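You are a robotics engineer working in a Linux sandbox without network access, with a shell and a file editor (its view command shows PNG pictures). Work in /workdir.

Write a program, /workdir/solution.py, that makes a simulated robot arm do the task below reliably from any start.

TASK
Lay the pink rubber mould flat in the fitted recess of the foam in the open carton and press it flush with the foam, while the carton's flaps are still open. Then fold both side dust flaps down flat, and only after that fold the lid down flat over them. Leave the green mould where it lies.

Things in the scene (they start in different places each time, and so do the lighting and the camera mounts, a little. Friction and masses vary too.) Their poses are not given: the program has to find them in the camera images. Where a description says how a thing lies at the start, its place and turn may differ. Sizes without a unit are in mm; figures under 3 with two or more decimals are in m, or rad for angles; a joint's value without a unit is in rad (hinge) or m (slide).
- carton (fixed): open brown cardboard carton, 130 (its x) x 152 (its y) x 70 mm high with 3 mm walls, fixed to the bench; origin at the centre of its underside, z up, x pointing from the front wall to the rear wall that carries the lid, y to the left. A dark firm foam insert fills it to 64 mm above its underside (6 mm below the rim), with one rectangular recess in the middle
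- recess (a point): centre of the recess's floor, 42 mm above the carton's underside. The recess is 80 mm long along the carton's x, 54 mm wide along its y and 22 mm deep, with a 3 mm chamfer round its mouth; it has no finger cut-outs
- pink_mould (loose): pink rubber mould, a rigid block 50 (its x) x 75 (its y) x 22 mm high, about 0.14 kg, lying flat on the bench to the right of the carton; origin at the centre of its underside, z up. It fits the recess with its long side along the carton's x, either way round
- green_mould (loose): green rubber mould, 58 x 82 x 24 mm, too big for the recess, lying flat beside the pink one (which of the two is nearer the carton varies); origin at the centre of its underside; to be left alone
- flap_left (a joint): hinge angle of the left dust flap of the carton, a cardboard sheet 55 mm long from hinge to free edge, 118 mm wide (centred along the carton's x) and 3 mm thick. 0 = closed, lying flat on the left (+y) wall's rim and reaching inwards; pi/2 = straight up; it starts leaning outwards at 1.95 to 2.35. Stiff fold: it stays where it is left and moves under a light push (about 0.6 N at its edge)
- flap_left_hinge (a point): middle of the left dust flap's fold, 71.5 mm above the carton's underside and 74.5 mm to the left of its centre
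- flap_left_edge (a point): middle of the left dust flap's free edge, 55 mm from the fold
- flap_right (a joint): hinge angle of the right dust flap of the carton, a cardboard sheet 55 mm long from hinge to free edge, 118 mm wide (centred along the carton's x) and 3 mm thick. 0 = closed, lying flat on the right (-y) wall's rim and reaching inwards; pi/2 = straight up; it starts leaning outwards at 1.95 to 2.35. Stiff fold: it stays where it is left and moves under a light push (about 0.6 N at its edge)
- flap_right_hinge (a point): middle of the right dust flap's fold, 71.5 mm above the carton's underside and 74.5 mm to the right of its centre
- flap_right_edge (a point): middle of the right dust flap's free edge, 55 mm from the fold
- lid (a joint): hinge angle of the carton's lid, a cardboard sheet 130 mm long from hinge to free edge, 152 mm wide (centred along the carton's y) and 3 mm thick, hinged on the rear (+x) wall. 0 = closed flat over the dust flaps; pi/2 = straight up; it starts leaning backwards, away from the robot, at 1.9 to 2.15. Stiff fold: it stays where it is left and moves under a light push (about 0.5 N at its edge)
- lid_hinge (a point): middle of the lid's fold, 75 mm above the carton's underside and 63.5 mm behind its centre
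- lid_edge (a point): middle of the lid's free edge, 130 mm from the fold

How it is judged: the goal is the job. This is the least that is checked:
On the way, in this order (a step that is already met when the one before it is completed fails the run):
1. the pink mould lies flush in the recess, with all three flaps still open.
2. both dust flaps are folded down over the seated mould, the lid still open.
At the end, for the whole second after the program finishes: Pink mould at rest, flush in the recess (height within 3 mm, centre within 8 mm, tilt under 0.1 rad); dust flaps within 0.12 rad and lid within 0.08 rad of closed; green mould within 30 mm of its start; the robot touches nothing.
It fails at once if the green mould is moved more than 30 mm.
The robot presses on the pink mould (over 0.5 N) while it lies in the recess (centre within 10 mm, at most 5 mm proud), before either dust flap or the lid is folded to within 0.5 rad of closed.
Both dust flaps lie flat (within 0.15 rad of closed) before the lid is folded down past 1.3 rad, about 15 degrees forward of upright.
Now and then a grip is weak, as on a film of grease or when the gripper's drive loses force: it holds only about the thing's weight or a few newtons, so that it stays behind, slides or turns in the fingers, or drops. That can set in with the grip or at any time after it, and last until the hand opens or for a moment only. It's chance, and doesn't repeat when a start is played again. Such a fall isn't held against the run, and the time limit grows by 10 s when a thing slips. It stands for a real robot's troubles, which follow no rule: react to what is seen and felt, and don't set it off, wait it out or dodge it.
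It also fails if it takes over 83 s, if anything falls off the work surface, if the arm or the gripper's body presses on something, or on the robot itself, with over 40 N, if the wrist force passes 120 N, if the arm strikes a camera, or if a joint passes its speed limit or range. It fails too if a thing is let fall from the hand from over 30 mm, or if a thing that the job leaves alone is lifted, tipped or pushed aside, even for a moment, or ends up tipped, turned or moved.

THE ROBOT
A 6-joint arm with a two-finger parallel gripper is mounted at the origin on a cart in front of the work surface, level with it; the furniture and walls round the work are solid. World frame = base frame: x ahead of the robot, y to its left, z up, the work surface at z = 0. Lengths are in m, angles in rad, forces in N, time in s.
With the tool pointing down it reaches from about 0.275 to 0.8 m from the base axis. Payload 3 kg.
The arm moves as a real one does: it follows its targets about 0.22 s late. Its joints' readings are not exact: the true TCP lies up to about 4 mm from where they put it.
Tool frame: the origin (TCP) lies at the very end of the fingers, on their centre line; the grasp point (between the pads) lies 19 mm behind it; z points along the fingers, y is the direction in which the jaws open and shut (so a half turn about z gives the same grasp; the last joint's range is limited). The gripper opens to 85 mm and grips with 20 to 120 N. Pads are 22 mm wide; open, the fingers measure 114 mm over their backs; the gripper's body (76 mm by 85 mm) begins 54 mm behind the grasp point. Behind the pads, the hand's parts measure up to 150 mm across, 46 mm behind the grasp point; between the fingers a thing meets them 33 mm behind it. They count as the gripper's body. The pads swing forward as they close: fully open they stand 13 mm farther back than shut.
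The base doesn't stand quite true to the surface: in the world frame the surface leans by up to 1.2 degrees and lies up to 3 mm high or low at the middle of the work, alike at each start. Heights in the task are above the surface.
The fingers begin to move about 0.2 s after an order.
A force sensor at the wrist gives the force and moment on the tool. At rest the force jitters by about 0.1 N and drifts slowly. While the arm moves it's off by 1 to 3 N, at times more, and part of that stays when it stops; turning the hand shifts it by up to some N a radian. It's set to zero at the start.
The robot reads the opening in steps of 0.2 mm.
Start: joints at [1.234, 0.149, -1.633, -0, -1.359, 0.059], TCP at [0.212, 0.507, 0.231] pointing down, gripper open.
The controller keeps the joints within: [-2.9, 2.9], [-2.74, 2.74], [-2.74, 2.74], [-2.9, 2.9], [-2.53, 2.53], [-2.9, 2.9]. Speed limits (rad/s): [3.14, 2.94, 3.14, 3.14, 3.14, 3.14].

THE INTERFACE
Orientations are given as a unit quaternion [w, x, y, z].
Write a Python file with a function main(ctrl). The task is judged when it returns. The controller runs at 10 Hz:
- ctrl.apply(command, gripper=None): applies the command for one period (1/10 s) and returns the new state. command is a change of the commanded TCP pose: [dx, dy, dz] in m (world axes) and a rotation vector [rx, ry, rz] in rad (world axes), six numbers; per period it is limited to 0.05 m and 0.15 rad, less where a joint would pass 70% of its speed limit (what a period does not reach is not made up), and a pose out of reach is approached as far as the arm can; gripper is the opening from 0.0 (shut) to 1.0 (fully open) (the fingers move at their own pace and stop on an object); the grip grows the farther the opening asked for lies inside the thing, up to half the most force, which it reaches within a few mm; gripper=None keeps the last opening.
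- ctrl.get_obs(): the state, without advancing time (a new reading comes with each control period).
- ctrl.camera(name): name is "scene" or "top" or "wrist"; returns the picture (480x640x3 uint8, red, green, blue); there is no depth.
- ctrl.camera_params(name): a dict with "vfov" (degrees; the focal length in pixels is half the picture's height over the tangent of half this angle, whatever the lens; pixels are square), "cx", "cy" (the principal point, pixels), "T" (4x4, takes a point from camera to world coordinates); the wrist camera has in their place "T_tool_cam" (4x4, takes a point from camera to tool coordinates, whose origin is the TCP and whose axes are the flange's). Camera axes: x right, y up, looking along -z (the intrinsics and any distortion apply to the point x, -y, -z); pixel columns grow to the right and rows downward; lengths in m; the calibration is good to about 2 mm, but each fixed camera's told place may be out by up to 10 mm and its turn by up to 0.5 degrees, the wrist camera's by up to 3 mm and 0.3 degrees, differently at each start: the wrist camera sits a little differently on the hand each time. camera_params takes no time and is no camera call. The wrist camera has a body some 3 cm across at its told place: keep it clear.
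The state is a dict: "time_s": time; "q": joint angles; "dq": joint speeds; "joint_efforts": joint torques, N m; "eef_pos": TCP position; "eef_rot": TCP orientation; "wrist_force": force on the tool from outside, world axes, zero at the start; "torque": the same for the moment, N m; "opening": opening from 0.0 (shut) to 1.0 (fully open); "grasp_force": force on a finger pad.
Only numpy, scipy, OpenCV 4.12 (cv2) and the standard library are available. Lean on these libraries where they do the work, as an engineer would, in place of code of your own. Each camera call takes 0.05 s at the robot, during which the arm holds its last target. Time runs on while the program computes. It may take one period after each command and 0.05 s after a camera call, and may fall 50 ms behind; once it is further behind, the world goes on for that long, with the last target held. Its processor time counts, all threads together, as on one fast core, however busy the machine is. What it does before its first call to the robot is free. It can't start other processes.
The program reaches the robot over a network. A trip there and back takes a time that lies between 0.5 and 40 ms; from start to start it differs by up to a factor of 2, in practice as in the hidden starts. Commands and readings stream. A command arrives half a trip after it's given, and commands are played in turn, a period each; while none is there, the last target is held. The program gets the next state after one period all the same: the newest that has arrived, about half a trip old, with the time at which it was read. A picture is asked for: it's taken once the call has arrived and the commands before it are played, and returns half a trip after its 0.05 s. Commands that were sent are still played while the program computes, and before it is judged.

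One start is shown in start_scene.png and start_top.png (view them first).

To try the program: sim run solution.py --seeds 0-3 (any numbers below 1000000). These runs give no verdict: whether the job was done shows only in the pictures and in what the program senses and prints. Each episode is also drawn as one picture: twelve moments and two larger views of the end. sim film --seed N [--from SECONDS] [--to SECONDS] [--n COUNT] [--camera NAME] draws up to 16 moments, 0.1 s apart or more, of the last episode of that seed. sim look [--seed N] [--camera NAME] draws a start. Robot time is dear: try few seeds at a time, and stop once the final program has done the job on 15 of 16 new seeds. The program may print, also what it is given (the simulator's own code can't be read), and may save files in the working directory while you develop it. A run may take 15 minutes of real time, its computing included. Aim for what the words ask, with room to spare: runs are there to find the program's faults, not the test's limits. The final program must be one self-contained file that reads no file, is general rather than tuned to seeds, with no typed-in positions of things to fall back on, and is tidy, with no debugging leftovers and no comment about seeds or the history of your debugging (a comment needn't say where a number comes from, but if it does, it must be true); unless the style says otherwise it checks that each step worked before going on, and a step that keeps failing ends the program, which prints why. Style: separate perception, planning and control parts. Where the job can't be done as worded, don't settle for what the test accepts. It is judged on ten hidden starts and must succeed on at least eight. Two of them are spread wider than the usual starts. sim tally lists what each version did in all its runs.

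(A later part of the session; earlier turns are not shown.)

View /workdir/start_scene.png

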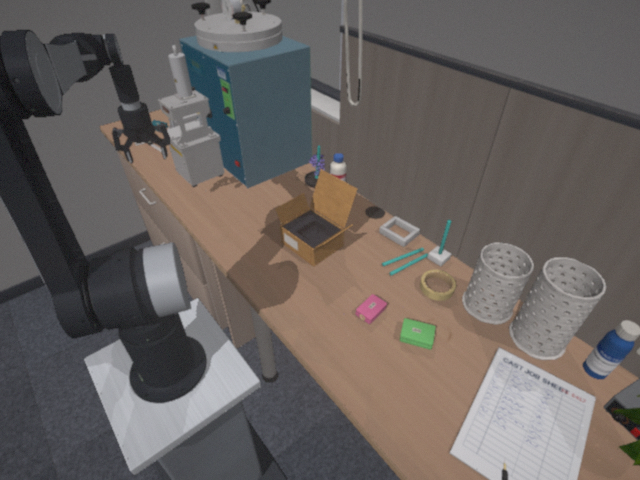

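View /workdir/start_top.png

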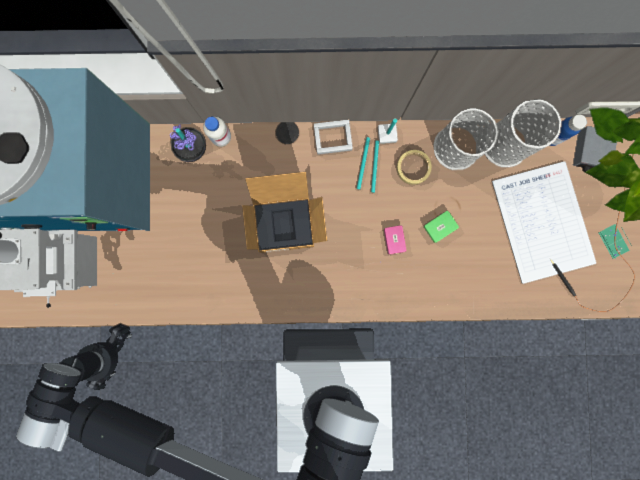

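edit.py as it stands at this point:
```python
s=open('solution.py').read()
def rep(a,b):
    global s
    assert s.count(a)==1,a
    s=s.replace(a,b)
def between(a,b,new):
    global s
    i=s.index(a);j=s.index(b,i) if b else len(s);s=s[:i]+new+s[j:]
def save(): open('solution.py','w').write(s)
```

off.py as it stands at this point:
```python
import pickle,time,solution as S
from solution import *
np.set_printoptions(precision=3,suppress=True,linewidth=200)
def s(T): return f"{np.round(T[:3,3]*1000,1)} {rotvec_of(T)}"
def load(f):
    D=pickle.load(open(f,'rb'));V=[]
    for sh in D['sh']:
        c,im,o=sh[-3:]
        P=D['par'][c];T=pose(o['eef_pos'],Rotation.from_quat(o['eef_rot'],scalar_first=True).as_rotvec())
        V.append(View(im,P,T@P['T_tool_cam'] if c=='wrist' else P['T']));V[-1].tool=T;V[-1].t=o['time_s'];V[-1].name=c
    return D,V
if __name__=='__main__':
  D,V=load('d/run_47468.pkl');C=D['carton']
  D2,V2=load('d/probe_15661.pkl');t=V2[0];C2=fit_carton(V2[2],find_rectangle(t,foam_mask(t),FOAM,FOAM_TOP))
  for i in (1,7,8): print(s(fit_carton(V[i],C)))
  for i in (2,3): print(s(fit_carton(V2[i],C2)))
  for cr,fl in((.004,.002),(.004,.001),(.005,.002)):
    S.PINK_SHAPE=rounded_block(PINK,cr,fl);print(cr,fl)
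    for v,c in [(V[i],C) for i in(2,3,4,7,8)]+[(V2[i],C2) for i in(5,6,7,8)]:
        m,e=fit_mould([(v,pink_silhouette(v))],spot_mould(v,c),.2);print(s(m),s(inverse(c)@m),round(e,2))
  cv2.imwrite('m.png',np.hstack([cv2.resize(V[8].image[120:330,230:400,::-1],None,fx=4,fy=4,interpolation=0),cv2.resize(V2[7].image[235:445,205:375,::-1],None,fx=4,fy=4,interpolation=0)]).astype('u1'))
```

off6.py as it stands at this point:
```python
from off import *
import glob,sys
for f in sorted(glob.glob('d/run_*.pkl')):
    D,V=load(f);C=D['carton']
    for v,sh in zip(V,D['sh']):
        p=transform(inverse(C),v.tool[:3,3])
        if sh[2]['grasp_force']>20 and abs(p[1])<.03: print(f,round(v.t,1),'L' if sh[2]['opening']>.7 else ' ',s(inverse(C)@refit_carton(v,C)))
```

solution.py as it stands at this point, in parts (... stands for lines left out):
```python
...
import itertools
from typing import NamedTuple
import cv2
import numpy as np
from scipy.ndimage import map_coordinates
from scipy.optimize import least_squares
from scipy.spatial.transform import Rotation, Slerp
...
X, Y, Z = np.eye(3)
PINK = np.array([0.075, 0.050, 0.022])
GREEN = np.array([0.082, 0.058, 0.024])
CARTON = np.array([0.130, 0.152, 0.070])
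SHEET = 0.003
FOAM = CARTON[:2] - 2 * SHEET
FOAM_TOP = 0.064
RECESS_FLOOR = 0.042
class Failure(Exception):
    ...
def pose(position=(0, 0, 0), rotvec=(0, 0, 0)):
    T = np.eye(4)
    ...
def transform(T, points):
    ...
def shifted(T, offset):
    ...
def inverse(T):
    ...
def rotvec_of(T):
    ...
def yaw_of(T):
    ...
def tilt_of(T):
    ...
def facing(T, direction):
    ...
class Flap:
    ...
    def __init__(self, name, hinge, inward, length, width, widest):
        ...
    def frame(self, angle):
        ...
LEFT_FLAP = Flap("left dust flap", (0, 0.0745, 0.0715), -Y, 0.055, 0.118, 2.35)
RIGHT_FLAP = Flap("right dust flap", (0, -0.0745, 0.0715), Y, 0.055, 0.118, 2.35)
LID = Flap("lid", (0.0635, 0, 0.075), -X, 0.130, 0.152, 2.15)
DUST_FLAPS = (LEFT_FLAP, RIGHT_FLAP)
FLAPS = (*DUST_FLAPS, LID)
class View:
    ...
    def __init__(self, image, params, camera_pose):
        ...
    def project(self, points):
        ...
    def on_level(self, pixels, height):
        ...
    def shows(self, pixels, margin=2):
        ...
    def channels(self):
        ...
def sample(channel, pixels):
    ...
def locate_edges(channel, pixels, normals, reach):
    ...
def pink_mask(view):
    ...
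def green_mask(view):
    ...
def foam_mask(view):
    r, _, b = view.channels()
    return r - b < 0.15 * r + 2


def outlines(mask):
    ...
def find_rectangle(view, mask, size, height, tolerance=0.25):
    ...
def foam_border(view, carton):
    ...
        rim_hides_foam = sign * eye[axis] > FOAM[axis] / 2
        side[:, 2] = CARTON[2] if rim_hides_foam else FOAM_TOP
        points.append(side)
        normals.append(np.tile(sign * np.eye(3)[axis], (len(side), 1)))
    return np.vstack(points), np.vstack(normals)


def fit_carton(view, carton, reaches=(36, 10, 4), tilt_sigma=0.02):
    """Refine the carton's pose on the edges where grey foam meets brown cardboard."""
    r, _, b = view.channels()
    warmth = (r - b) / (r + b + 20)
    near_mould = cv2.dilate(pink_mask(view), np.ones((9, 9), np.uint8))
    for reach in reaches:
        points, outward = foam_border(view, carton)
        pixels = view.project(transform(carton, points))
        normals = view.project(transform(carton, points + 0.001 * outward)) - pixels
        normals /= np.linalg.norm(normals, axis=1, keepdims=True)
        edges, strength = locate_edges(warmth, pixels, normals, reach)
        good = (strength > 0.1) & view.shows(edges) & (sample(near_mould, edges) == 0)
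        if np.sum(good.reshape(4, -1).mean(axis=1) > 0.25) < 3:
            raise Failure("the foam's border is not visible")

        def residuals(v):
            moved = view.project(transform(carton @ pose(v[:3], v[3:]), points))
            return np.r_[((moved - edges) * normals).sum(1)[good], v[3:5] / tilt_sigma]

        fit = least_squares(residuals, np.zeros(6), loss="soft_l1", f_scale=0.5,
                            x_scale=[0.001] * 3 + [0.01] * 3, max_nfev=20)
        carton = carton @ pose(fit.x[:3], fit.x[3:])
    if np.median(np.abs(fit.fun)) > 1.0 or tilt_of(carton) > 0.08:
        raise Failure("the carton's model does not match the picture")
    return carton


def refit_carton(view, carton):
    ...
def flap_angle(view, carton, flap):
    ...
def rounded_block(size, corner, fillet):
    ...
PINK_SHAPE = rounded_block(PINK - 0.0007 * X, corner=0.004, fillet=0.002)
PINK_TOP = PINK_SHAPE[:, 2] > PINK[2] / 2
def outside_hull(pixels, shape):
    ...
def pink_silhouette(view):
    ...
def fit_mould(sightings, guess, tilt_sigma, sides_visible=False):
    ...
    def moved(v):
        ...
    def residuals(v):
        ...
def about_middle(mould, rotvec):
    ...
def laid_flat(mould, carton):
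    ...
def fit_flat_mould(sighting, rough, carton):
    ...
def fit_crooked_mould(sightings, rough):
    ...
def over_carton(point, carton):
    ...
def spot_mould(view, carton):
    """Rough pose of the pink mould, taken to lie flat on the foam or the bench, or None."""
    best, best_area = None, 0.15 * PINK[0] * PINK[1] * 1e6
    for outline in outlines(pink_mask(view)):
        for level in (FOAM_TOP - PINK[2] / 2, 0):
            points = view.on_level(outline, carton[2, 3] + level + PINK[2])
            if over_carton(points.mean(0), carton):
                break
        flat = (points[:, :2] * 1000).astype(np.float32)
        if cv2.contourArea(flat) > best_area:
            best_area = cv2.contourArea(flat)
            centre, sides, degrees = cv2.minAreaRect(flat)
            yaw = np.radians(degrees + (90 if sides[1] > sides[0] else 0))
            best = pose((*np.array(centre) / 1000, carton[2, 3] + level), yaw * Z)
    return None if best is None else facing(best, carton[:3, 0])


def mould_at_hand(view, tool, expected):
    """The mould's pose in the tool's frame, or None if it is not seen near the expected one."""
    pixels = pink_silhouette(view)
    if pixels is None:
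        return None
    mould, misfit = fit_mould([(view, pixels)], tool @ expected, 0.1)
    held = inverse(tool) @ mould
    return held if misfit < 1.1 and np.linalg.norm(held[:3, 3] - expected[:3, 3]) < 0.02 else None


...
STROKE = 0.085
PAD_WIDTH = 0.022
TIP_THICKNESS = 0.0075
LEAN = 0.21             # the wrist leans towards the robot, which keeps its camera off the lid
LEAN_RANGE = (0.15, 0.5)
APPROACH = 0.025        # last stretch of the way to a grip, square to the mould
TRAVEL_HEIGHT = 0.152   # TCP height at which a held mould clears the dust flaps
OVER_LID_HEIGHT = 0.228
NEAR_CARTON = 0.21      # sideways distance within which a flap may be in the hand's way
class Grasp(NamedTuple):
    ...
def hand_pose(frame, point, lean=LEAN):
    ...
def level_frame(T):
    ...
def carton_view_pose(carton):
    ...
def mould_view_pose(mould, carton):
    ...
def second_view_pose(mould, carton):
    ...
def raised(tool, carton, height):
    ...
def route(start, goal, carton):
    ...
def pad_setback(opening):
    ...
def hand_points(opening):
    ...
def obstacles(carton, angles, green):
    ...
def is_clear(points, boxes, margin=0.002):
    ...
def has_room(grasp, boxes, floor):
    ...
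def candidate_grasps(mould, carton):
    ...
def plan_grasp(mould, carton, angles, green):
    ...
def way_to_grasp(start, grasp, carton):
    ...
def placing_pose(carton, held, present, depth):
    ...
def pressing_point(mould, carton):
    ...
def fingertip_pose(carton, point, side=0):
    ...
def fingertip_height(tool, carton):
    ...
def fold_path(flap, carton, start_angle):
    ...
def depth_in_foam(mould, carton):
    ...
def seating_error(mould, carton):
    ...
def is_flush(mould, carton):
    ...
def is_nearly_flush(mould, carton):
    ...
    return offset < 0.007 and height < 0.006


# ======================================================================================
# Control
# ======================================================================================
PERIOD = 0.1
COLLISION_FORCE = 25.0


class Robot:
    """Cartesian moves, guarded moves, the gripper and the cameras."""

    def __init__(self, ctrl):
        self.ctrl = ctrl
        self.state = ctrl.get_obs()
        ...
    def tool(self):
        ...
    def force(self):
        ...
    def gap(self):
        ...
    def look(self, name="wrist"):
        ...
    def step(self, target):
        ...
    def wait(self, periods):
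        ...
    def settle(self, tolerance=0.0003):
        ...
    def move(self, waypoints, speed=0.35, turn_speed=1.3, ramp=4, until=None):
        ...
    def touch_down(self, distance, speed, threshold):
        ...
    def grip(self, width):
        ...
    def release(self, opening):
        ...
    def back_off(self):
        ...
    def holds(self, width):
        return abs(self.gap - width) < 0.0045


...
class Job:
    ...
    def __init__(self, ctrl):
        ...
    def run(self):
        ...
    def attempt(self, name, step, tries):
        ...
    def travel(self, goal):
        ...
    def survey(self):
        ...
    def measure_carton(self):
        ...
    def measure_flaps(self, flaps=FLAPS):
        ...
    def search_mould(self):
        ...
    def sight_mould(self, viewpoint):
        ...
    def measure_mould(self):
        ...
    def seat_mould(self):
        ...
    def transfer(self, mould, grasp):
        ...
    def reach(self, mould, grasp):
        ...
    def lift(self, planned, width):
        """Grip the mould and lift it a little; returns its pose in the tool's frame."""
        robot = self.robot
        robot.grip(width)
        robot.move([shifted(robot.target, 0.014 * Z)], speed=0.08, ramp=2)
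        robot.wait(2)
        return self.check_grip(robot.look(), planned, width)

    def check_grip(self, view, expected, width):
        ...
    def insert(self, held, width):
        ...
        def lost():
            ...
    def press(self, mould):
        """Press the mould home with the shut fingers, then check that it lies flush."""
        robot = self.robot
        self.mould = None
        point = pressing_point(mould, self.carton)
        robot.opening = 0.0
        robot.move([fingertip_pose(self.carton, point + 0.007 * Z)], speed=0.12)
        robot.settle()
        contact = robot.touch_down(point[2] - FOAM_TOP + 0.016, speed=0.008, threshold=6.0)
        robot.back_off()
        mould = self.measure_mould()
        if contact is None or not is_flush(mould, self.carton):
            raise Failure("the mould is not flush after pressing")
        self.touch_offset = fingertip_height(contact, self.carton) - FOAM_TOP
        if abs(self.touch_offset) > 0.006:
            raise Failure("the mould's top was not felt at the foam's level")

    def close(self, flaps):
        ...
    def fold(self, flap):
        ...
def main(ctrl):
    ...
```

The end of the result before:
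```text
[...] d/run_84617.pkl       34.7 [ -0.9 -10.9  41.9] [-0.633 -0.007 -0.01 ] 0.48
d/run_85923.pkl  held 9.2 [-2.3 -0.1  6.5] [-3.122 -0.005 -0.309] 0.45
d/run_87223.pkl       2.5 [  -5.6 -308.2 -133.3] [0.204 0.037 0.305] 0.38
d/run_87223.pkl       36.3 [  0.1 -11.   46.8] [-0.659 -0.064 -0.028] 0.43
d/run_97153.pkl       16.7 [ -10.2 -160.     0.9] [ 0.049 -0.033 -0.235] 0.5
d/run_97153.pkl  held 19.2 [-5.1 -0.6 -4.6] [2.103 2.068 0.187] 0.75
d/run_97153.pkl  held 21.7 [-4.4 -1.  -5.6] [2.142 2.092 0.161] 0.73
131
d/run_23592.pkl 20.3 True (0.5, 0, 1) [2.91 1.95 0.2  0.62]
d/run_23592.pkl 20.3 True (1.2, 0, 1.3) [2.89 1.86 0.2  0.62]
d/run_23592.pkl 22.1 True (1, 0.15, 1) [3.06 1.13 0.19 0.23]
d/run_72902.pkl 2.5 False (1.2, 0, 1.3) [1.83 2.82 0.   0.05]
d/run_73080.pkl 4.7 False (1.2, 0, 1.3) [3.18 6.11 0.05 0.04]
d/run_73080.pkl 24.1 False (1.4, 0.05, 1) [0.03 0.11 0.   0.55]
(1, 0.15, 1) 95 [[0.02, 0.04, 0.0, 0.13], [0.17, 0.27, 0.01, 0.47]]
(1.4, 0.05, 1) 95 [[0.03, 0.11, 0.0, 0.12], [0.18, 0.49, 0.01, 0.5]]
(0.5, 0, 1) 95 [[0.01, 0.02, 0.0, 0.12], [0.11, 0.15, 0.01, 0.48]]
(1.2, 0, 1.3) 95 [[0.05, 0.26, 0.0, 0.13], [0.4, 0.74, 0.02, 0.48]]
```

```bash
cd /workdir; python3 - <<'E'
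from edit import *
rep('''    mould, misfit = fit_mould([(view, pixels)], tool @ expected, 0.1)
    held = inverse(tool) @ mould
''','''    fits = []
    for swing in (0, 0.35, -0.35):
        fits.append(fit_mould([(view, pixels)], tool @ pose(rotvec=swing * Y) @ expected, 0.1))
        if fits[-1][1] < 0.55:
            break
    mould, misfit = min(fits, key=lambda fit: fit[1])
    held = inverse(tool) @ mould
''')
rep("reaches=(36, 10, 4)","reaches=(55, 20, 8, 4)")
rep("speed=0.008, threshold=6.0","speed=0.006, threshold=5.0")
rep("abs(self.gap - width) < 0.0045","abs(self.gap - width) < 0.005")
rep('''        robot.wait(2)
        return self.check_grip(''','''        robot.wait(2)
        if robot.state["grasp_force"] < FIRM_GRIP:
            raise Failure("the grip is weak")
        return self.check_grip(''')
rep("COLLISION_FORCE = 25.0\n","COLLISION_FORCE = 25.0\nFIRM_GRIP = 20.0\n")
rep('''    best, best_area = None, 0.15 * PINK[0] * PINK[1] * 1e6
''','''    best, best_share = None, 0.15
''')
rep('''        if cv2.contourArea(flat) > best_area:
            best_area = cv2.contourArea(flat)
''','''        share = cv2.contourArea(flat) / (PINK[0] * PINK[1] * 1e6)
        if best_share < share < 5:
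            best_share = share
''')
rep("return r - b < 0.15 * r + 2","return r - b < 0.18 * r + 2")
save()
E
python3 - <<'E'
from off import *
import glob
rng=np.random.default_rng(0);bad=0;n=0
for f in sorted(glob.glob('d/run_*.pkl')):
    D,V=load(f);C=D['carton'];t=V[0];R=find_rectangle(t,foam_mask(t),FOAM,FOAM_TOP);print(np.round((R-C)[:2,3]*1000),end=' ')
    for k in range(6):
        a=rng.uniform(0,6.3);n+=1
        try:c=fit_carton(V[1],pose((C[0,3]+.028*np.cos(a),C[1,3]+.028*np.sin(a),0),(yaw_of(C)+rng.uniform(-.06,.06))*Z));e=np.linalg.norm((c-C)[:3,3])
        except Failure: e=1
        if e>.001: bad+=1;print('BAD',f,a,e)
print(bad,n)
P=D['par']['top'];W=[]
for i in range(1,41):
    t=View(cv2.imread(f'pics/look_{i}.png')[...,::-1].copy(),P,P['T'])
    C=find_rectangle(t,foam_mask(t),FOAM,FOAM_TOP,.1);m=spot_mould(t,C);assert m is not None and find_rectangle(t,green_mask(t),GREEN,.024,.2) is not None
    r,g,b=t.channels();w=(r-b-2)/r.clip(1)
    W.append([sample(w,t.project(transform(C,np.array([p]))))[0] for p in((0,.05,.064),(-.11,0,0))])
print(np.min(W,0),np.max(W,0))
E
sed -n '/^# Planning/,$p' solution.py; awk 'length>104' solution.py | wc -l; python3 -m pyflakes solution.py
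```

```text
[14.  5.] [-4. -0.] [-0. -4.] [ -0. -13.] [  3. -12.] [ 4. -7.] [11. -4.] [  7. -10.] [2. 7.] [-5.  4.] [-8.  7.] [ 2. -1.] [15.  3.] [ 8. -5.] 0 84
[-0.196  0.309] [0.116 0.418]
# Planning
# ======================================================================================
STROKE = 0.085
PAD_WIDTH = 0.022
TIP_THICKNESS = 0.0075
LEAN = 0.21             # the wrist leans towards the robot, which keeps its camera off the lid
LEAN_RANGE = (0.15, 0.5)
APPROACH = 0.025        # last stretch of the way to a grip, square to the mould
TRAVEL_HEIGHT = 0.152   # TCP height at which a held mould clears the dust flaps
OVER_LID_HEIGHT = 0.228
NEAR_CARTON = 0.21      # sideways distance within which a flap may be in the hand's way


class Grasp(NamedTuple):
    tool: np.ndarray    # pose at which the fingers close
    entry: np.ndarray   # pose just short of it
    width: float        # of the mould between the pads
    opening: float      # on the way in


def hand_pose(frame, point, lean=LEAN):
    """Tool pointing down at a point of the frame, its jaws opening along the frame's y."""
    return frame @ pose(point, -lean * Y) @ pose(rotvec=np.pi * X)


def level_frame(T):
    return pose(T[:3, 3], yaw_of(T) * Z)


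def carton_view_pose(carton):
    return hand_pose(level_frame(carton), (-0.035, 0, 0.21))


def mould_view_pose(mould, carton):
    """Looks down on the mould; from higher and farther out when a flap could hide it."""
    local = transform(inverse(carton), mould[:3, 3])
    if over_carton(mould[:3, 3], carton):
        return hand_pose(level_frame(carton), (-0.03, 0, 0.15))
    if abs(local[1]) < NEAR_CARTON:
        outside = local[1] + np.copysign(0.12, local[1])
        return hand_pose(level_frame(carton), (local[0] - 0.03, outside, OVER_LID_HEIGHT))
    return hand_pose(level_frame(facing(mould, carton[:3, 0])), (-0.025, 0, 0.10))


def second_view_pose(mould, carton):
    """A view of the mould from a little to the side, away from the carton's middle."""
    side = np.copysign(0.05, transform(inverse(carton), mould[:3, 3])[1])
    return shifted(mould_view_pose(mould, carton), side * carton[:3, 1])


def raised(tool, carton, height):
    """The pose straight above that is at least this high over the carton's underside."""
    return shifted(tool, max(0, carton[2, 3] + height - tool[2, 3]) * Z)


def route(start, goal, carton):
    """Waypoints that cross above the dust flaps and in front of the open lid."""
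    ends = [raised(T, carton, TRAVEL_HEIGHT) for T in (start, goal)]
    a, b = (transform(inverse(carton), T[:3, 3]) for T in ends)
    near, far = (a, b) if abs(a[1]) < abs(b[1]) else (b, a)
    via = []
    if abs(far[1]) > 0.12 > abs(near[1]):
        gate = (ends[0] if near is a else ends[1]).copy()
        side = np.clip(far[1], -0.19, 0.19)
        ahead = min(np.interp(abs(side), np.abs([near[1], far[1]]), [near[0], far[0]]), 0)
        gate[:3, 3] = transform(carton, (ahead, side, (a[2] + b[2]) / 2))
        via = [gate]
    return [ends[0], *via, ends[1], goal]


def pad_setback(opening):
    """How far the pads' ends stand behind the TCP."""
    return 0.013 * (opening / STROKE) ** 2.7


def hand_points(opening):
    """Points on the fingers, linkage, body and camera, in the tool's frame."""
    back, half = pad_setback(opening), opening / 2
    slices = [(0.011, (half, half + TIP_THICKNESS), back),
              (0.011, (half, half + 0.009), back + 0.018),
              (0.014, (half, half + 0.015), back + 0.036),
              (0.020, (0, 0.03, min(half + 0.035, 0.075)), 0.052),
              (0.020, (0, 0.04, 0.075), 0.065), (0.020, (0.07,), 0.085)]
    slices += [(0.038, (0, 0.043), depth) for depth in (0.073, 0.10, 0.13, 0.16, 0.19)]
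    points = [(sx * x, sy * y, -depth) for x, ys, depth in slices for y in ys
              for sx in (-1, 0, 1) for sy in (-1, 1)]
    points += itertools.product((0.062, 0.102), (-0.012, 0.027), (-0.163, -0.123))
    return np.unique(points, axis=0)


def obstacles(carton, angles, green):
    """Boxes (pose of the centre, size) for the carton's parts and the green mould."""
    boxes = [(carton @ pose(FOAM_TOP / 2 * Z), (*CARTON[:2], FOAM_TOP))]
    for axis, sign in itertools.product((0, 1), (-1, 1)):
        centre, size = CARTON[2] / 2 * Z, CARTON.copy()
        centre[axis], size[axis] = sign * (CARTON[axis] - SHEET) / 2, SHEET
        boxes.append((carton @ pose(centre), size))
    for flap in FLAPS:
        boxes.append((carton @ flap.frame(angles[flap]) @ pose(flap.length / 2 * X),
                      (flap.length, flap.width, SHEET)))
    if green is not None:
        boxes.append((green @ pose(GREEN[2] / 2 * Z), GREEN + 0.01))
    return boxes


def is_clear(points, boxes, margin=0.002):
    return not any(np.all(np.abs(transform(inverse(centre), points)) < np.asarray(size) / 2 + margin,
                          axis=1).any() for centre, size in boxes)


def has_room(grasp, boxes, floor):
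    """Whether the hand can come down to the grasp and close without touching anything else."""
    closed = transform(grasp.tool, hand_points(grasp.width))
    if closed[:, 2].min() < floor + 0.004 or not is_clear(closed, boxes):
        return False
    slant = np.linspace(grasp.tool[:3, 3] - grasp.entry[:3, 3], 0, 5)
    way = np.vstack([slant, np.arange(0.006, 0.12, 0.006)[:, None] * Z])
    swept = transform(grasp.entry, hand_points(grasp.opening)) + way[:, None]
    return is_clear(swept.reshape(-1, 3), boxes)


def candidate_grasps(mould, carton):
    """Grips on the mould's upper half, so that its lower half can enter the recess; best first."""
    ranked = []
    for quarter, lean in itertools.product(range(4), (LEAN, 0.45)):
        frame = mould @ pose(rotvec=quarter * np.pi / 2 * Z)
        lengthwise = quarter % 2
        width, span = PINK[:2] if lengthwise else PINK[1::-1]
        upright = hand_pose(frame, (0, 0, 0), lean)
        slant = np.arccos(-upright[2, 2])
        turn, wrist = (abs(np.angle(np.exp(1j * (yaw_of(upright) - reference))))
                       for reference in (yaw_of(carton), np.arctan2(mould[1, 3], mould[0, 3])))
        if slant > 0.7 or turn > 2.1 or wrist > 2.6:
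            continue
        for along, height, spare in itertools.product(
                np.linspace(-1, 1, 5) * (span / 2 - 0.012), (0.011, 0.014, 0.017),
                (STROKE - width,) if lengthwise else (0.016, 0.010)):
            tool = hand_pose(frame, (along, 0, height), lean) @ pose(pad_setback(width) * Z)
            cost = lengthwise + 2 * slant + 0.3 * turn + 40 * abs(along) + 150 * height - 30 * spare
            ranked.append((cost, Grasp(tool, shifted(tool, APPROACH * mould[:3, 2]), width, width + spare)))
    return [grasp for _, grasp in sorted(ranked, key=lambda entry: entry[0])]


def plan_grasp(mould, carton, angles, green):
    """The best grasp with room for the hand, brushing a flap a little wider if need be, or None."""
    floor = transform(mould, PINK_SHAPE)[:, 2].min()
    grasps = candidate_grasps(mould, carton)
    for give in (0, 0.2):
        boxes = obstacles(carton, {flap: angle + give for flap, angle in angles.items()}, green)
        for grasp in grasps:
            if has_room(grasp, boxes, floor):
                return grasp
    return None


def way_to_grasp(start, grasp, carton):
    """Waypoints to the grasp's entry, turning the hand the way its wrist allows."""
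    local = transform(inverse(carton), grasp.tool[:3, 3])
    above = raised(grasp.entry, carton, TRAVEL_HEIGHT if abs(local[1]) < NEAR_CARTON else 0.07)
    if abs(yaw_of(inverse(start) @ above)) > 2.2:
        return [hand_pose(level_frame(carton), (*local[:2], TRAVEL_HEIGHT)), above, grasp.entry]
    return [above, grasp.entry]


def placing_pose(carton, held, present, depth):
    """Tool pose that holds the mould over the recess, reaching this far below the foam's top."""
    tool = inverse(held)
    lengthwise = abs(tool[1, 0]) > abs(tool[0, 0])
    wanted = (inverse(carton) @ present)[:3, 0] if lengthwise else X
    if tool[:2, 0] @ wanted[:2] < 0:
        tool = pose(rotvec=np.pi * Z) @ tool
    lean = np.arcsin(tool[2, 0])
    tool = tool @ pose(rotvec=(np.clip(lean, *LEAN_RANGE) - lean) * Y)
    shape = transform(tool @ held, PINK_SHAPE)
    offset = (*-shape[:, :2].mean(0), FOAM_TOP - depth - shape[:, 2].min())
    return carton @ shifted(tool, offset)


def pressing_point(mould, carton):
    """Middle of the mould's top in the carton's frame, or its raised side if it lies askew."""
    local = inverse(carton) @ mould
    uphill = np.where(np.abs(local[2, :2]) > 0.12, np.sign(local[2, :2]), 0)
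    return transform(local, (*uphill * (PINK[:2] / 2 - 0.004), PINK[2]))


def fingertip_pose(carton, point, side=0):
    """Tool pose with the shut fingers' lowest edge at a point; side picks its left or right end."""
    return hand_pose(carton, point) @ pose((PAD_WIDTH / 2, side * TIP_THICKNESS, 0))


def fingertip_height(tool, carton):
    return transform(inverse(carton) @ tool, -PAD_WIDTH / 2 * X)[2]


def fold_path(flap, carton, start_angle):
    """Fingertip poses that come down outside the flap and carry it round its fold, nearly shut."""
    overlap = 0.022 if flap is LID else 0.014
    radius = flap.length - overlap
    end_angle = 0.004 / radius
    points = []
    for angle in np.linspace(start_angle, end_angle, 24):
        if angle > np.pi / 2:
            points.append(transform(flap.frame(angle), (flap.length, 0, SHEET / 2)) - overlap * Z)
        else:
            points.append(transform(flap.frame(angle), (radius, 0, SHEET / 2)))
    points.insert(0, points[0] - 0.012 * flap.inward)
    forward = 0 if flap is LID else -0.015 * X
    return [fingertip_pose(carton, p + forward, flap.inward[1]) for p in points]


def depth_in_foam(mould, carton):
    return FOAM_TOP - transform(inverse(carton) @ mould, PINK_SHAPE)[:, 2].min()


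def seating_error(mould, carton):
    """(distance from the recess's centre, height above its floor, tilt) of the mould."""
    local = inverse(carton) @ mould
    return np.hypot(*local[:2, 3]), local[2, 3] - RECESS_FLOOR, tilt_of(local)


def is_flush(mould, carton):
    offset, height, tilt = seating_error(mould, carton)
    return offset < 0.006 and height < 0.0025 and tilt < 0.1


def is_nearly_flush(mould, carton):
    offset, height, _ = seating_error(mould, carton)
    return offset < 0.007 and height < 0.006


# ======================================================================================
# Control
# ======================================================================================
PERIOD = 0.1
COLLISION_FORCE = 25.0
FIRM_GRIP = 20.0


class Robot:
    """Cartesian moves, guarded moves, the gripper and the cameras."""

    def __init__(self, ctrl):
        self.ctrl = ctrl
        self.state = ctrl.get_obs()
        self.target = self.tool
        self.opening = STROKE

    @property
    def tool(self):
        turn = Rotation.from_quat(self.state["eef_rot"], scalar_first=True)
        return pose(self.state["eef_pos"], turn.as_rotvec())

    @property
    def force(self):
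        return np.array(self.state["wrist_force"])

    @property
    def gap(self):
        return self.state["opening"] * STROKE

    def look(self, name="wrist"):
        image = self.ctrl.camera(name)
        self.state = self.ctrl.get_obs()
        params = self.ctrl.camera_params(name)
        return View(image, params, self.tool @ params["T_tool_cam"] if name == "wrist" else params["T"])

    def step(self, target):
        change = np.r_[target[:3, 3] - self.target[:3, 3], rotvec_of(target @ inverse(self.target))]
        self.state = self.ctrl.apply(change, self.opening / STROKE)
        self.target = target

    def wait(self, periods):
        for _ in range(periods):
            self.step(self.target)

    def settle(self, tolerance=0.0003):
        for _ in range(12):
            before = self.tool[:3, 3]
            self.step(self.target)
            if np.linalg.norm(self.tool[:3, 3] - before) < tolerance:
                break
        if np.linalg.norm(self.tool[:3, 3] - self.target[:3, 3]) > 0.004 + 2 * tolerance:
            self.target = self.tool
            raise Failure("the arm did not reach its target")

    def move(self, waypoints, speed=0.35, turn_speed=1.3, ramp=4, until=None):
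        """Follow the waypoints smoothly, stopping early once until() is true."""
        poses, times = [self.target], [0.0]
        for T in waypoints:
            duration = max(np.linalg.norm(T[:3, 3] - poses[-1][:3, 3]) / speed,
                           np.linalg.norm(rotvec_of(T @ inverse(poses[-1]))) / turn_speed)
            poses.append(T)
            times.append(times[-1] + max(duration, 1e-4))
        poses = np.array(poses)
        clock = np.linspace(0, times[-1], int(np.ceil(times[-1] / PERIOD)) + 1)
        clock = np.pad(clock, ramp - 1, mode="edge")
        clock = np.clip(np.convolve(clock, np.ones(ramp) / ramp, "valid")[1:], 0, times[-1])
        positions = np.column_stack([np.interp(clock, times, c) for c in poses[:, :3, 3].T])
        turns = Slerp(times, Rotation.from_matrix(poses[:, :3, :3]))(clock).as_rotvec()
        allowed = COLLISION_FORCE + np.linalg.norm(self.force)
        for position, turn in zip(positions, turns):
            reached = self.tool
            self.step(pose(position, turn))
            if np.linalg.norm(self.force) > allowed:
                self.step(reached)
                self.wait(3)
                raise Failure("the hand ran into something")
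            if until is not None and until():
                return

    def touch_down(self, distance, speed, threshold):
        """Descend until the upward force rises by the threshold; returns the pose there, or None."""
        start, unloaded = self.target, self.force[2]
        depths = np.arange(1, distance / (speed * PERIOD) + 1) * speed * PERIOD
        for depth in np.r_[np.minimum(depths, distance), [distance] * 3]:
            self.step(shifted(start, -depth * Z))
            if self.force[2] - unloaded > threshold:
                contact = self.tool
                self.step(shifted(self.target, (0.35 * speed + 0.0005) * Z))
                return contact
        return None

    def grip(self, width):
        """Close on a thing, rising meanwhile because the pads swing forward as they close."""
        self.opening = width + 0.004
        self.step(shifted(self.target, 0.0012 * Z))
        self.wait(1)
        for _ in range(5):
            self.opening -= 0.002
            self.step(shifted(self.target, 0.0005 * Z))
        self.wait(1)

    def release(self, opening):
        self.opening = opening
        self.wait(4)
        self.back_off()

    def back_off(self):
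        self.move([shifted(self.target, 0.025 * Z)], speed=0.15, ramp=2)

    def holds(self, width):
        return abs(self.gap - width) < 0.005


# ======================================================================================
# The job
# ======================================================================================
class Job:
    """The steps of the job, each checked before the next begins."""

    def __init__(self, ctrl):
        self.robot = Robot(ctrl)
        self.carton = self.green = None
        self.guess = None           # roughly where the pink mould lies; None if unknown
        self.mould = None           # its measured pose; None once it may have moved
        self.angles = {}            # hinge angle of each flap when last seen
        self.pressed = set()        # flaps felt to lie flat
        self.touch_offset = 0.0     # how much higher things are to the touch than to the camera

    def run(self):
        self.attempt("finding the carton", self.survey, tries=1)
        self.attempt("measuring the carton", self.measure_carton, tries=2)
        self.attempt("seating the mould", self.seat_mould, tries=5)
        self.attempt("looking at the flaps", self.measure_flaps, tries=2)
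        self.attempt("folding the dust flaps", lambda: self.close(DUST_FLAPS), tries=3)
        self.attempt("folding the lid", lambda: self.close([LID]), tries=3)

    def attempt(self, name, step, tries):
        for _ in range(tries):
            try:
                return step()
            except Failure as failure:
                reason = failure
                print(f"{name}: {reason}")
        raise Failure(f"gave up {name}, as {reason}")

    def travel(self, goal):
        self.robot.move(route(self.robot.target, goal, self.carton))
        self.robot.settle()

    def survey(self):
        """Find the carton and the moulds roughly, in the top camera's picture."""
        top = self.robot.look("top")
        self.carton = find_rectangle(top, foam_mask(top), FOAM, FOAM_TOP)
        if self.carton is None:
            raise Failure("no open carton is in view")
        self.green = find_rectangle(top, green_mask(top), GREEN, GREEN[2])
        self.guess = spot_mould(top, self.carton)

    def measure_carton(self):
        """Measure the carton from close by; its correction holds for the moulds as well."""
        rough = self.carton
        self.robot.move([carton_view_pose(rough)], speed=0.4)
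        self.robot.settle()
        view = self.robot.look()
        self.carton = fit_carton(view, rough)
        self.angles = {flap: flap_angle(view, self.carton, flap) for flap in FLAPS}
        correction = self.carton[:3, 3] - rough[:3, 3]
        self.green, self.guess = (None if T is None else shifted(T, correction)
                                  for T in (self.green, self.guess))

    def measure_flaps(self, flaps=FLAPS):
        self.robot.opening = STROKE
        self.travel(carton_view_pose(self.carton))
        view = self.robot.look()
        self.angles.update({flap: flap_angle(view, self.carton, flap) for flap in flaps})

    def search_mould(self):
        """Rough pose of the mould from any camera, moving the arm out of their way if need be."""
        for side in (None, 0.0, 0.2):
            if side is not None:
                self.travel(shifted(carton_view_pose(self.carton), side * Y))
            for camera in ("wrist", "top", "scene"):
                mould = spot_mould(self.robot.look(camera), self.carton)
                if mould is not None:
                    return mould
        raise Failure("the pink mould is nowhere to be seen")

    def sight_mould(self, viewpoint):
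        self.travel(viewpoint)
        view = self.robot.look()
        pixels = pink_silhouette(view)
        if pixels is None:
            raise Failure("the mould is not where it was expected")
        return view, pixels

    def measure_mould(self):
        """Find the mould's pose with the wrist camera, from above where it is thought to be."""
        self.robot.opening = STROKE
        rough, self.guess = self.guess, None
        if rough is None:
            rough = self.search_mould()
        first = self.sight_mould(mould_view_pose(rough, self.carton))
        rough = spot_mould(first[0], self.carton)
        if rough is None:
            raise Failure("the mould is not where it was expected")
        mould = fit_flat_mould(first, rough, self.carton)
        if mould is None:
            second = self.sight_mould(second_view_pose(rough, self.carton))
            mould = fit_crooked_mould([first, second], rough)
        self.mould = self.guess = mould
        return mould

    def seat_mould(self):
        mould = self.measure_mould() if self.mould is None else self.mould
        self.mould = None
        if not is_nearly_flush(mould, self.carton):
            grasp = plan_grasp(mould, self.carton, self.angles, self.green)
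            if grasp is not None:
                self.transfer(mould, grasp)
                mould = self.measure_mould()
                if not is_nearly_flush(mould, self.carton):
                    raise Failure("the mould did not go into the recess")
            elif not over_carton(mould[:3, 3], self.carton):
                raise Failure("there is no room to grip the mould")
        self.press(mould)

    def transfer(self, mould, grasp):
        """Take the mould to the recess. Whatever goes wrong, set it down before letting go."""
        robot = self.robot
        try:
            planned = inverse(grasp.tool) @ mould
            self.reach(mould, grasp)
            self.insert(self.lift(planned, grasp.width), grasp.width)
        except Failure:
            if robot.holds(grasp.width):
                robot.touch_down(TRAVEL_HEIGHT, speed=0.015, threshold=3.0)
            raise
        finally:
            robot.release(grasp.opening)

    def reach(self, mould, grasp):
        """Bring the open fingers round the mould, correcting by a last look on the way in."""
        robot = self.robot
        robot.opening = grasp.opening
        robot.move(way_to_grasp(robot.target, grasp, self.carton), speed=0.2)
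        robot.settle(0.0006)
        view = robot.look()
        seen = mould_at_hand(view, robot.tool, inverse(robot.tool) @ mould)
        error = np.zeros(3) if seen is None else (robot.tool @ seen - mould)[:3, 3]
        across = grasp.tool[:3, 1] * np.clip(error @ grasp.tool[:3, 1], -0.007, 0.007)
        correction = across + np.clip(error[2], 0, 0.005) * Z
        robot.move([shifted(T, correction) for T in (grasp.entry, grasp.tool)], speed=0.05, ramp=2)
        robot.settle(0.0006)

    def lift(self, planned, width):
        """Grip the mould and lift it a little; returns its pose in the tool's frame."""
        robot = self.robot
        robot.grip(width)
        robot.move([shifted(robot.target, 0.014 * Z)], speed=0.08, ramp=2)
        robot.wait(2)
        if robot.state["grasp_force"] < FIRM_GRIP:
            raise Failure("the grip is weak")
        return self.check_grip(robot.look(), planned, width)

    def check_grip(self, view, expected, width):
        held = mould_at_hand(view, self.robot.tool, expected) if self.robot.holds(width) else None
        if held is None:
            raise Failure("the mould slipped in the fingers")
        return held

    def insert(self, held, width):
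        """Carry the mould over and lower it into the recess as far as the fingers allow."""
        robot = self.robot

        def lost():
            return not robot.holds(width)

        self.guess = None
        hover = placing_pose(self.carton, held, robot.target, -0.016)
        robot.move(route(robot.target, hover, self.carton), until=lost)
        robot.settle(0.0006)
        view = robot.look()
        held = self.check_grip(view, held, width)
        carton = self.guess = refit_carton(view, self.carton)
        robot.move([placing_pose(carton, held, robot.target, -0.003)], speed=0.05, ramp=2, until=lost)
        robot.settle(0.0005)
        for _ in range(3):
            unloaded = robot.force
            if lost() or robot.touch_down(0.015, speed=0.01, threshold=3.0) is None:
                return
            sideways = (robot.force - unloaded) * (1, 1, 0)
            if depth_in_foam(robot.tool @ held, carton) > 0.004 or np.linalg.norm(sideways) < 1.0:
                return
            # Stopped on the chamfer, which pushes the mould towards the recess's middle.
            robot.move([shifted(robot.target, 0.002 * sideways / np.linalg.norm(sideways))], ramp=1)
            robot.wait(4)

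    def press(self, mould):
        """Press the mould home with the shut fingers, then check that it lies flush."""
        robot = self.robot
        self.mould = None
        point = pressing_point(mould, self.carton)
        robot.opening = 0.0
        robot.move([fingertip_pose(self.carton, point + 0.007 * Z)], speed=0.12)
        robot.settle()
        contact = robot.touch_down(point[2] - FOAM_TOP + 0.016, speed=0.006, threshold=5.0)
        robot.back_off()
        mould = self.measure_mould()
        if contact is None or not is_flush(mould, self.carton):
            raise Failure("the mould is not flush after pressing")
        self.touch_offset = fingertip_height(contact, self.carton) - FOAM_TOP
        if abs(self.touch_offset) > 0.006:
            raise Failure("the mould's top was not felt at the foam's level")

    def close(self, flaps):
        """Fold the flaps, then check by sight that they have stayed shut."""
        for flap in flaps:
            if flap not in self.pressed:
                self.fold(flap)
                self.pressed.add(flap)
        self.measure_flaps(flaps)
        ajar = [flap for flap in flaps if self.angles[flap] > 0.15]
        if ajar:
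            self.pressed.difference_update(ajar)
            raise Failure(f"the {ajar[0].name} is seen at {self.angles[ajar[0]]:.2f} rad")

    def fold(self, flap):
        """Fold one flap, press it down and check by touch that it lies flat."""
        robot = self.robot
        carton = self.carton @ pose(self.touch_offset * Z)
        path = fold_path(flap, carton, max(flap.widest, self.angles[flap] + 0.05))
        height = OVER_LID_HEIGHT if flap is LID else TRAVEL_HEIGHT
        robot.opening = 0.0
        robot.move([raised(T, carton, height) for T in (robot.target, path[0])], speed=0.3)
        robot.move(path[:1], speed=0.12, ramp=3)
        robot.move(path[1:], speed=0.13 if flap is LID else 0.09)
        robot.settle()
        contact = robot.touch_down(0.009, speed=0.006, threshold=4.0)
        robot.back_off()
        if contact is None:
            raise Failure(f"the {flap.name} was not felt under the fingers")
        proud = fingertip_height(contact, carton) - flap.hinge[2] - SHEET / 2
        if proud > 0.003:
            raise Failure(f"the {flap.name} stands {1000 * proud:.0f} mm proud")


def main(ctrl):
    try:
        Job(ctrl).run()
    except Failure as failure:
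        print(f"Stopped: {failure}")
    else:
        print("Done: the mould is seated and the carton is shut.")
1
```

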